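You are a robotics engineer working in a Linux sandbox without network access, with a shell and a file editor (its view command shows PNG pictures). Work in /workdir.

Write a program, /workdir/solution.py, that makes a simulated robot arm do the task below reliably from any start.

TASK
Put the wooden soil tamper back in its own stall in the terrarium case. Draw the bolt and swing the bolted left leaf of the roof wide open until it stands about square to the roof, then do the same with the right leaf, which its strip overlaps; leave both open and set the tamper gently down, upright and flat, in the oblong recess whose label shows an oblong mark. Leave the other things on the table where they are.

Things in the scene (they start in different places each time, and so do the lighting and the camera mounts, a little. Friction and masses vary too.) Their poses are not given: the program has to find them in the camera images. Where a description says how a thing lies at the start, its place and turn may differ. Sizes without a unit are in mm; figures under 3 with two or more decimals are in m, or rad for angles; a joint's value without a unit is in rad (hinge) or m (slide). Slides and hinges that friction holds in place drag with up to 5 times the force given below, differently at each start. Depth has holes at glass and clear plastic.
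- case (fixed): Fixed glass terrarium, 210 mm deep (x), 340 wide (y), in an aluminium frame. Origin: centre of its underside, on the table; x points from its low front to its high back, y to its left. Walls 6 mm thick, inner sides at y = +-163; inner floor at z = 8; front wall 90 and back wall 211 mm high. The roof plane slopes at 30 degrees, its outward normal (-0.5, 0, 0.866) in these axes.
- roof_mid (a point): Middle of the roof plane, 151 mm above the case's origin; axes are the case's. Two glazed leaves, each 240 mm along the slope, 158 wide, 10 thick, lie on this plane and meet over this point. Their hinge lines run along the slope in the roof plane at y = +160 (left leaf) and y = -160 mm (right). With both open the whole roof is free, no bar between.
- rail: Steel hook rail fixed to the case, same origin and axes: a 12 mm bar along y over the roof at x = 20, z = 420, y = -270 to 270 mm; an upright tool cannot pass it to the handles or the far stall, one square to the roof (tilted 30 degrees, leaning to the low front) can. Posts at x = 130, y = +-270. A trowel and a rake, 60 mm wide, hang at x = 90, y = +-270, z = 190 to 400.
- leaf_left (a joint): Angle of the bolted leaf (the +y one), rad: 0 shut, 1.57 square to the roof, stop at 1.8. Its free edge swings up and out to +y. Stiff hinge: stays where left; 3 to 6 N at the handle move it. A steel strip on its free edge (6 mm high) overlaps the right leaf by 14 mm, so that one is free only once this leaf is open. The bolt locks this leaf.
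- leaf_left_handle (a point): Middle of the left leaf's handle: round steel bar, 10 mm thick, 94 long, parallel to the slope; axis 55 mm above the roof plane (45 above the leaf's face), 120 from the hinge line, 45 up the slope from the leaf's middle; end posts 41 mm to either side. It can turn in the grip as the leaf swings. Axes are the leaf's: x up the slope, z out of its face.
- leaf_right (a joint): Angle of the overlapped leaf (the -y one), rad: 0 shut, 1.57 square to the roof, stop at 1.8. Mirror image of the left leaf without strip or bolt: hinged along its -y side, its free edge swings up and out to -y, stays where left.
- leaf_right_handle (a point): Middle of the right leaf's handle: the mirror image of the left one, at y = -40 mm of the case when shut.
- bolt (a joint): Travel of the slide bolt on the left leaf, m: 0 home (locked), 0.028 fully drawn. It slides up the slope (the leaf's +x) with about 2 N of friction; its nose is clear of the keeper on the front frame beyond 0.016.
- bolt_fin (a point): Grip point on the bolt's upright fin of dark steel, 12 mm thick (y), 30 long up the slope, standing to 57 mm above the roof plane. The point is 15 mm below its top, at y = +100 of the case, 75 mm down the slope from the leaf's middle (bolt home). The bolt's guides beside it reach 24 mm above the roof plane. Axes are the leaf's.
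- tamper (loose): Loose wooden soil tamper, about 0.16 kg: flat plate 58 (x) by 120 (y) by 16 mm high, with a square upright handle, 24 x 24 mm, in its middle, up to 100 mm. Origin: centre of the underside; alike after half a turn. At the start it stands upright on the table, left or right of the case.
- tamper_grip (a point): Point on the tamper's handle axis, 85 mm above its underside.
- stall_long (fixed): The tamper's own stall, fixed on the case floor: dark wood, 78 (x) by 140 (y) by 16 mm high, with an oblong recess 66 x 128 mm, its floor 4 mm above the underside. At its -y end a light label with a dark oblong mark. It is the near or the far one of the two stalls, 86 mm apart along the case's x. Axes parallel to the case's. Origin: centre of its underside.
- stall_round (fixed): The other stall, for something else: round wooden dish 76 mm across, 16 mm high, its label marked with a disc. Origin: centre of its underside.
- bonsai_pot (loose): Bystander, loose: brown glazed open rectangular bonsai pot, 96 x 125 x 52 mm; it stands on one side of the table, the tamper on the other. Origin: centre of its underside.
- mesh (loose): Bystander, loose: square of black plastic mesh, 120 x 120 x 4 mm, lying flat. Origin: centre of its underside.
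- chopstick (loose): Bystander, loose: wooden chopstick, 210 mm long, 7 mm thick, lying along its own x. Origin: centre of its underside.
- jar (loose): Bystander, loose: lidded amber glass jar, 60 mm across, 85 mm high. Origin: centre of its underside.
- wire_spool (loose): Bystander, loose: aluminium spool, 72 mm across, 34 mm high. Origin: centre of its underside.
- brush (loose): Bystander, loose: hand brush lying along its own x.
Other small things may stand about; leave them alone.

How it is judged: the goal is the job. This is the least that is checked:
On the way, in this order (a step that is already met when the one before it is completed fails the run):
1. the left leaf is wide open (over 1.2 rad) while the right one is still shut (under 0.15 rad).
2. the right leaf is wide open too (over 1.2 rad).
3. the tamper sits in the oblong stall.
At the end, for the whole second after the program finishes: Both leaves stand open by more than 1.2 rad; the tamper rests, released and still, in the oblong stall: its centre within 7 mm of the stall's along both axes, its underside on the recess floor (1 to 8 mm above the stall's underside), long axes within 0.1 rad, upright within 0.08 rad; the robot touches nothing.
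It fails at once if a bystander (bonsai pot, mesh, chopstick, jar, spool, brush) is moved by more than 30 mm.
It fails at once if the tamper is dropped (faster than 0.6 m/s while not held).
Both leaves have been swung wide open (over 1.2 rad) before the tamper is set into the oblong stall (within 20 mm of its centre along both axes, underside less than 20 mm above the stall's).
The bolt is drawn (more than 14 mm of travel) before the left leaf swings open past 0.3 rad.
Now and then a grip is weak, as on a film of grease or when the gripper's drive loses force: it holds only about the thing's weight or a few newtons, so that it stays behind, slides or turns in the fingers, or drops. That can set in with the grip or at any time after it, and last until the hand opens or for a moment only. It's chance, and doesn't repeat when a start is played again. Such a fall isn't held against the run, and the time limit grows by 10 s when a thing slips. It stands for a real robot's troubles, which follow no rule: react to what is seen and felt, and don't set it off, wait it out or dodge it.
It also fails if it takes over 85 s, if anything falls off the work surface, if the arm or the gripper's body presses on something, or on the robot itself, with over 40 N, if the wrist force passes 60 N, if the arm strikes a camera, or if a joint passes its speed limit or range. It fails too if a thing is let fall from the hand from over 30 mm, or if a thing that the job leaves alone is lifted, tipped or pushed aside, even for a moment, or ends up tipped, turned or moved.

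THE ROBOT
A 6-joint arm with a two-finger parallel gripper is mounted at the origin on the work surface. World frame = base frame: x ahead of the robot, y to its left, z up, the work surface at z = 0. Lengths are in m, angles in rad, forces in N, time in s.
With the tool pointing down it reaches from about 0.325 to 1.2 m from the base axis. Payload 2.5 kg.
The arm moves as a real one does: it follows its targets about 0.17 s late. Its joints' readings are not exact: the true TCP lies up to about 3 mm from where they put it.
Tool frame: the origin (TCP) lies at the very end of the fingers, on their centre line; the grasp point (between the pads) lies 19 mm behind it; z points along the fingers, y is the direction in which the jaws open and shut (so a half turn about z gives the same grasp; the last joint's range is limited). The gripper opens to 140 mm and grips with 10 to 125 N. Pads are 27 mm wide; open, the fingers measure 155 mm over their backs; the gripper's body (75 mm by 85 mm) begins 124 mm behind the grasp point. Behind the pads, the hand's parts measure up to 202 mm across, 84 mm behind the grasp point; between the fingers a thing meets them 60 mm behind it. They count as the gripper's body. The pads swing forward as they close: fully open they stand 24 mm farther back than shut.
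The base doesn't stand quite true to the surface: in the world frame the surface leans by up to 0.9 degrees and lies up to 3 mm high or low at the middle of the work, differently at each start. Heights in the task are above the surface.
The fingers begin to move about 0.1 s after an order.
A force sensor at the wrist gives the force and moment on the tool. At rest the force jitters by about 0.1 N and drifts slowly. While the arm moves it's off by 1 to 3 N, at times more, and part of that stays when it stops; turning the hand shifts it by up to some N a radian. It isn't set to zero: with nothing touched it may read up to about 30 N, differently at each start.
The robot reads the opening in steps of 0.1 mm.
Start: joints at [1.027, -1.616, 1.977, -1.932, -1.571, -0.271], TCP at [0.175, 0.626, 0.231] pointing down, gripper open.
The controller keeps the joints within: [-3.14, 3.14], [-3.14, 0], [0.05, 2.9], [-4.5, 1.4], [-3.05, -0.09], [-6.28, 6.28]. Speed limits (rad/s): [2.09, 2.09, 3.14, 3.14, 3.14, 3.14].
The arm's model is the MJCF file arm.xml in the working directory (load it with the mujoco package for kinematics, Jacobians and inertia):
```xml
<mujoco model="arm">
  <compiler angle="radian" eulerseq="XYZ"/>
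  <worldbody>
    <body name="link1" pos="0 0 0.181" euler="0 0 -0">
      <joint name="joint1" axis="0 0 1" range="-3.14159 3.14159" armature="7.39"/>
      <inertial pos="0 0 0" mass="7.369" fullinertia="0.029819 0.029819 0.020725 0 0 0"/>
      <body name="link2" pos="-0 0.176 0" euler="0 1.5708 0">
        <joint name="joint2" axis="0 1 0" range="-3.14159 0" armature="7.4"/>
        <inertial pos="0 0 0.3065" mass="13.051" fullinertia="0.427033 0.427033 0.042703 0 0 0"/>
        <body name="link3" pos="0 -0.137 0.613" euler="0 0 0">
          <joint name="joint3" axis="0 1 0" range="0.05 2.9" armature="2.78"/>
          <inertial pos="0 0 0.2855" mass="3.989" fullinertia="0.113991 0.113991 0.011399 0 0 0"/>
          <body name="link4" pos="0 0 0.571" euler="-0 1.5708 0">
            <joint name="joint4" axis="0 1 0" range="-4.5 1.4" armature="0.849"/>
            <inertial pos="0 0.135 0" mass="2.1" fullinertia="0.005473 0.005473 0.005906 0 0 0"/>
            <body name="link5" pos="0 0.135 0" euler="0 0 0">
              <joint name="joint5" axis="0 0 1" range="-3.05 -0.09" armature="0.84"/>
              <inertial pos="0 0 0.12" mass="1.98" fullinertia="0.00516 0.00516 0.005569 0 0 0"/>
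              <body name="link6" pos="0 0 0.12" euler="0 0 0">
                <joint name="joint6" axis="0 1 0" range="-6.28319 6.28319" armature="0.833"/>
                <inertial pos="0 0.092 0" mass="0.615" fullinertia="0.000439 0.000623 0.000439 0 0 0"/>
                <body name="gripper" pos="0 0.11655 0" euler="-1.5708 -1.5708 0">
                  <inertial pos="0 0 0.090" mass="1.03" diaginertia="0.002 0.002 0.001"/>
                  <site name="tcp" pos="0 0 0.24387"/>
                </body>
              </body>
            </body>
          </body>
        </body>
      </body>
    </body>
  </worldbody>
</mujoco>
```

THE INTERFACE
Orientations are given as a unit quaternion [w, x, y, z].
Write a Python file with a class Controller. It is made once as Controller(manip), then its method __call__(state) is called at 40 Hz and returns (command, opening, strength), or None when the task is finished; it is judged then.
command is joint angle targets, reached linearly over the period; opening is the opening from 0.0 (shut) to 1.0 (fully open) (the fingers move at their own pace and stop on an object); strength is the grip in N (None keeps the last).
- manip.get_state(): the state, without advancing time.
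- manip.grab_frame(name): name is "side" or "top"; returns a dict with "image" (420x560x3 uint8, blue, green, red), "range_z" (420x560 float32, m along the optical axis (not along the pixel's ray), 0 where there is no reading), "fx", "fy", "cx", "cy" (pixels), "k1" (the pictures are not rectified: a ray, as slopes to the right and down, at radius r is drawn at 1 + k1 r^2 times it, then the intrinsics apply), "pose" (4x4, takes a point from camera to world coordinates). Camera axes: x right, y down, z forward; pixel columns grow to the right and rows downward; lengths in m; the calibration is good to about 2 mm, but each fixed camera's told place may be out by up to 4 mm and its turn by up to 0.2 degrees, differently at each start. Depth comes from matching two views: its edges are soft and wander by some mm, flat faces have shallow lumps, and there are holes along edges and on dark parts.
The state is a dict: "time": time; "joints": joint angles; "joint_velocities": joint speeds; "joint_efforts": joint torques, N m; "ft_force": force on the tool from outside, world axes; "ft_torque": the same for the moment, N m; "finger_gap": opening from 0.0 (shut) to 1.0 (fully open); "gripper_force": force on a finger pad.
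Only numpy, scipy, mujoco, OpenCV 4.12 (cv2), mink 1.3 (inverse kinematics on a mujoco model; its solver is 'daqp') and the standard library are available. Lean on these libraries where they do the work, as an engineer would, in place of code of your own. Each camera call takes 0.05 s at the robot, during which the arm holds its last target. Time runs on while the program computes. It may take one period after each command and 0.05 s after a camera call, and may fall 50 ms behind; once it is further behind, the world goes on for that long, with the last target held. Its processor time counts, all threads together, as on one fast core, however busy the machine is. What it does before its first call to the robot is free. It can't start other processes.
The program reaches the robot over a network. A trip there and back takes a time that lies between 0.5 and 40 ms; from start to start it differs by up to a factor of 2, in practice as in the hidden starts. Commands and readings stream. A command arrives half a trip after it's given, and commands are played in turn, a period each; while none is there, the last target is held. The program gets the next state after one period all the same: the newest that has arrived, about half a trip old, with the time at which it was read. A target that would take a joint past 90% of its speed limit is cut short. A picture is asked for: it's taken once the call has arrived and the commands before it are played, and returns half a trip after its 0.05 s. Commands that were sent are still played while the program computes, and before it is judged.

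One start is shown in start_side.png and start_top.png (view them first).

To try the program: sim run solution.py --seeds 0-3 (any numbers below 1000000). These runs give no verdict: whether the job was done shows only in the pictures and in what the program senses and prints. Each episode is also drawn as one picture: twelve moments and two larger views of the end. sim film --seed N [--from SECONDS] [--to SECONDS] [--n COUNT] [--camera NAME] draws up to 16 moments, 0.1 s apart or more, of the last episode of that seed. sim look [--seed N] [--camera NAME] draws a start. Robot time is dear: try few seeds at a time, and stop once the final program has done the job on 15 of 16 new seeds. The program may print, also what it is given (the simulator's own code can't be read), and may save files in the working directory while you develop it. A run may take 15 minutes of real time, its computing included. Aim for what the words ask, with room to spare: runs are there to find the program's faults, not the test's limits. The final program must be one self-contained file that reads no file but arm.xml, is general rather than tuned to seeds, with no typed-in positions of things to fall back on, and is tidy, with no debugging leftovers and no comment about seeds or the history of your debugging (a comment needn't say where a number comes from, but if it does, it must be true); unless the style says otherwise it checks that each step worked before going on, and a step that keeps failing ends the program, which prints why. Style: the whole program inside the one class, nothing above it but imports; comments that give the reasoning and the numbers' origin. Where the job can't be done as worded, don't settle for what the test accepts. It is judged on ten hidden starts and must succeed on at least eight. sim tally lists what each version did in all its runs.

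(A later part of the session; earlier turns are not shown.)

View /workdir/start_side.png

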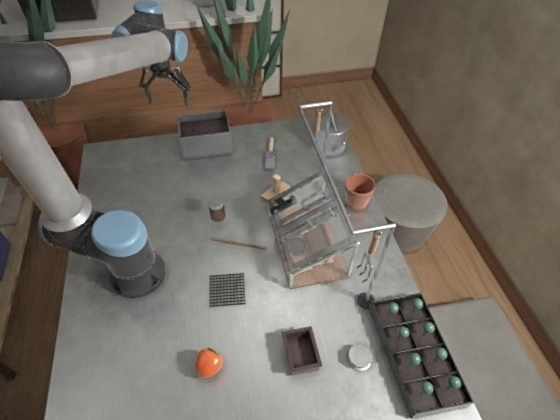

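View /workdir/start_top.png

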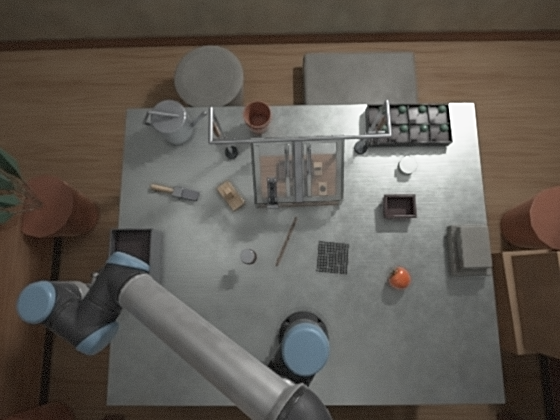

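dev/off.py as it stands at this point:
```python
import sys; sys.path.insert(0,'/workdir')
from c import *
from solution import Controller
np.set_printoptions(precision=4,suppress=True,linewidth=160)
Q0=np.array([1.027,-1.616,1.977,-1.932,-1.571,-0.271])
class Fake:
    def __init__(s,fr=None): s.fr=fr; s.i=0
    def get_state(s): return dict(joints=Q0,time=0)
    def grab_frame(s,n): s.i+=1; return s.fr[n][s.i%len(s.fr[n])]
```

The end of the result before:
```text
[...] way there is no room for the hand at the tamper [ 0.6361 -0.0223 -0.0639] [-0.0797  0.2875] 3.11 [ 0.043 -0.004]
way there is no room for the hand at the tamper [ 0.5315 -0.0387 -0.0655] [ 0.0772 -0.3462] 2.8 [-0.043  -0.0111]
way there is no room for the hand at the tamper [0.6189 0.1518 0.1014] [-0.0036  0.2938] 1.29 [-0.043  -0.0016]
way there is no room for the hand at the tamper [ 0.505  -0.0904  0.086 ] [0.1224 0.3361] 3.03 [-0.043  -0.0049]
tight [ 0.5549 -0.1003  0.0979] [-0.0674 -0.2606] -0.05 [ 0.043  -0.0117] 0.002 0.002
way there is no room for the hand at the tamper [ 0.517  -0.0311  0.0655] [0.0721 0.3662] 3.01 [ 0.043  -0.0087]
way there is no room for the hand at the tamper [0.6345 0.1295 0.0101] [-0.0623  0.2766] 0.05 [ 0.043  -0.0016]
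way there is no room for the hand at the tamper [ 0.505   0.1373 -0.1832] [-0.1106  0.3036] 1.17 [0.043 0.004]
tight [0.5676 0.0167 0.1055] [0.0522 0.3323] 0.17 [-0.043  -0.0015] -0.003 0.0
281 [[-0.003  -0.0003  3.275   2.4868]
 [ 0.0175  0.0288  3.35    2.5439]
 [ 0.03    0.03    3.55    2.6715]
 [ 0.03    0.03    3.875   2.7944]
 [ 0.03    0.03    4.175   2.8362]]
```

```bash
cd /workdir; cat > dev/r2.py <<'E'
from off import *
import mujoco
c=Controller(Fake())
cases=[([0.6169,0.0218,0.16],[-0.1097,0.3202],.57),([0.5423,0.1159,-0.0917],[-0.0713,0.2732],2.9),([0.5686,0.1079,-0.1942],[-0.1604,0.2302],.82),([0.6147,0.1319,0.1769],[-0.1502,0.2369],.37),([0.5331,0.0352,-0.1944],[-0.003,0.2744],1.04),([0.6324,-0.0012,-0.0256],[-0.0766,0.3163],.87),([0.6002,0.0165,-0.0445],[-0.0297,0.3236],1.22),([0.5126,0.0663,0.1613],[0.035,0.4064],.67),([0.5235,0.1185,0.0021],[0.0667,0.336],2.97),([0.5188,-0.0887,0.1634],[-0.0148,-0.2655],2.88),([0.6361,-0.0223,-0.0639],[-0.0797,0.2875],3.11),([0.6345,0.1295,0.0101],[-0.0623,0.2766],.05),([0.505,0.1373,-0.1832],[-0.1106,0.3036],1.17)]
for C,p,yaw in cases:
    c.case=c.frame(C[0],C[1],rz=C[2]); c.q=Q0; c.q=c.plan([c.on_roof(.04,.35,.23),c.on_roof(.04,np.sign(p[1])*.35,.23)],1)[-1]; print(p,yaw)
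    for turn in(0,np.pi):
        o=[]
        for z in(0,.03,.09,.14):
            try:
                q=c.plan([c.holding(c.case@c.frame(*p,z,rz=yaw+turn))],1)[-1:]; r=c.clearance(q); m,d,pairs=c.scene
                o.append((round(r,3),tuple(map(int,min(pairs,key=lambda ab:mujoco.mj_geomDistance(m,d,*ab,.05,None))))))
            except RuntimeError: o.append(None)
        print('    ',o)
m=c.scene[0]; print([(i,m.geom_bodyid[i],m.geom_pos[i].round(2).tolist()) for i in range(m.ngeom)])
E
python dev/r2.py
```

```text
[-0.1097, 0.3202] 0.57
     [(-0.008, (6, 20)), (-0.001, (6, 20)), (0.013, (6, 20)), (0.029, (6, 22))]
     [(-0.009, (3, 9)), (-0.002, (3, 9)), (0.03, (6, 20)), (0.03, (6, 22))]
[-0.0713, 0.2732] 2.9
     [(-0.054, (3, 9)), (-0.048, (4, 9)), (-0.046, (5, 13)), (-0.031, (5, 9))]
     [(-0.017, (6, 20)), (-0.02, (6, 20)), (0.0, (6, 21)), (-0.001, (8, 20))]
[-0.1604, 0.2302] 0.82
     [(-0.014, (5, 21)), (-0.026, (6, 21)), (-0.048, (6, 21)), (-0.03, (8, 20))]
     [(-0.02, (6, 20)), (-0.033, (6, 20)), (-0.014, (7, 20)), (-0.03, (8, 20))]
[-0.1502, 0.2369] 0.37
     [(0.006, (5, 21)), (-0.007, (6, 21)), (-0.035, (6, 21)), (-0.03, (8, 20))]
     [(-0.039, (6, 20)), (-0.052, (6, 20)), (-0.022, (5, 9)), (-0.03, (8, 20))]
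[-0.003, 0.2744] 1.04
     [(-0.049, (5, 22)), (-0.048, (5, 21)), (-0.046, (5, 22)), (-0.038, (6, 22))]
     [(-0.056, (3, 14)), (-0.036, (3, 14)), (-0.021, (6, 13)), (-0.021, (6, 13))]
[-0.0766, 0.3163] 0.87
     [(-0.017, (6, 20)), (-0.016, (6, 20)), (-0.008, (6, 22)), (0.001, (6, 22))]
     [(-0.034, (3, 9)), (-0.024, (3, 9)), (0.028, (3, 9)), (0.03, (8, 20))]
[-0.0297, 0.3236] 1.22
     [(-0.046, (5, 22)), (-0.037, (5, 22)), (-0.012, (5, 22)), (0.0, (6, 13))]
     [(-0.028, (3, 14)), (-0.026, (3, 14)), (0.023, (3, 14)), (0.03, (6, 13))]
[0.035, 0.4064] 0.67
     [(-0.01, (3, 21)), (0.015, (3, 21)), (0.03, (6, 13)), (0.03, (6, 13))]
     [(-0.027, (3, 13)), (-0.014, (3, 13)), (0.03, (3, 13)), (0.03, (6, 13))]
[0.0667, 0.336] 2.97
     [(-0.06, (3, 13)), (-0.037, (3, 15)), (-0.057, (6, 13)), (-0.057, (6, 13))]
     [(-0.034, (3, 21)), (-0.008, (3, 21)), (0.02, (7, 13)), (-0.002, (7, 13))]
[-0.0148, -0.2655] 2.88
     [(-0.053, (3, 18)), (-0.052, (4, 18)), (-0.045, (5, 17)), (-0.05, (5, 17))]
     [(-0.009, (6, 23)), (-0.009, (6, 23)), (-0.026, (6, 24)), (-0.032, (6, 24))]
[-0.0797, 0.2875] 3.11
     [(-0.068, (5, 13)), (-0.062, (5, 13)), (-0.044, (5, 13)), (-0.042, (5, 14))]
     [(-0.009, (6, 20)), (-0.009, (6, 20)), (0.014, (6, 20)), (0.014, (8, 20))]
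[-0.0623, 0.2766] 0.05
     [(-0.024, (6, 20)), (-0.024, (6, 20)), (0.002, (8, 12)), (0.002, (6, 22))]
     [(-0.065, (4, 13)), (-0.065, (4, 13)), (-0.055, (5, 13)), (-0.043, (5, 14))]
[-0.1106, 0.3036] 1.17
     [(-0.03, (5, 21)), (-0.02, (6, 20)), (-0.005, (6, 22)), (0.001, (6, 22))]
     [(-0.033, (3, 14)), (-0.022, (3, 14)), (0.03, (3, 14)), (0.03, (8, 20))]
[(0, np.int32(1), [0.0, 0.0, -0.08]), (1, np.int32(1), [0.0, 0.1, 0.0]), (2, np.int32(2), [0.0, 0.0, 0.31]), (3, np.int32(4), [0.0, 0.06, 0.0]), (4, np.int32(5), [0.0, 0.0, 0.04]), (5, np.int32(6), [0.0, 0.09, 0.0]), (6, np.int32(7), [0.0, 0.0, 0.13]), (7, np.int32(7), [0.0, 0.0, 0.21]), (8, np.int32(8), [0.0, 0.0, 0.01]), (9, np.int32(9), [0.02, 0.0, 0.42]), (10, np.int32(9), [-0.1, 0.0, 0.04]), (11, np.int32(9), [0.1, 0.0, 0.11]), (12, np.int32(9), [0.0, 0.17, 0.04]), (13, np.int32(9), [0.11, 0.27, 0.3]), (14, np.int32(9), [0.08, 0.27, 0.42]), (15, np.int32(9), [0.13, 0.27, 0.21]), (16, np.int32(9), [0.0, -0.17, 0.04]), (17, np.int32(9), [0.11, -0.27, 0.3]), (18, np.int32(9), [0.08, -0.27, 0.42]), (19, np.int32(9), [0.13, -0.27, 0.21]), (20, np.int32(10), [-0.07, 0.2, 0.06]), (21, np.int32(10), [0.0, 0.17, 0.04]), (22, np.int32(10), [0.04, 0.2, 0.12]), (23, np.int32(10), [0.0, -0.17, 0.04]), (24, np.int32(10), [0.04, -0.2, 0.12])]
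```

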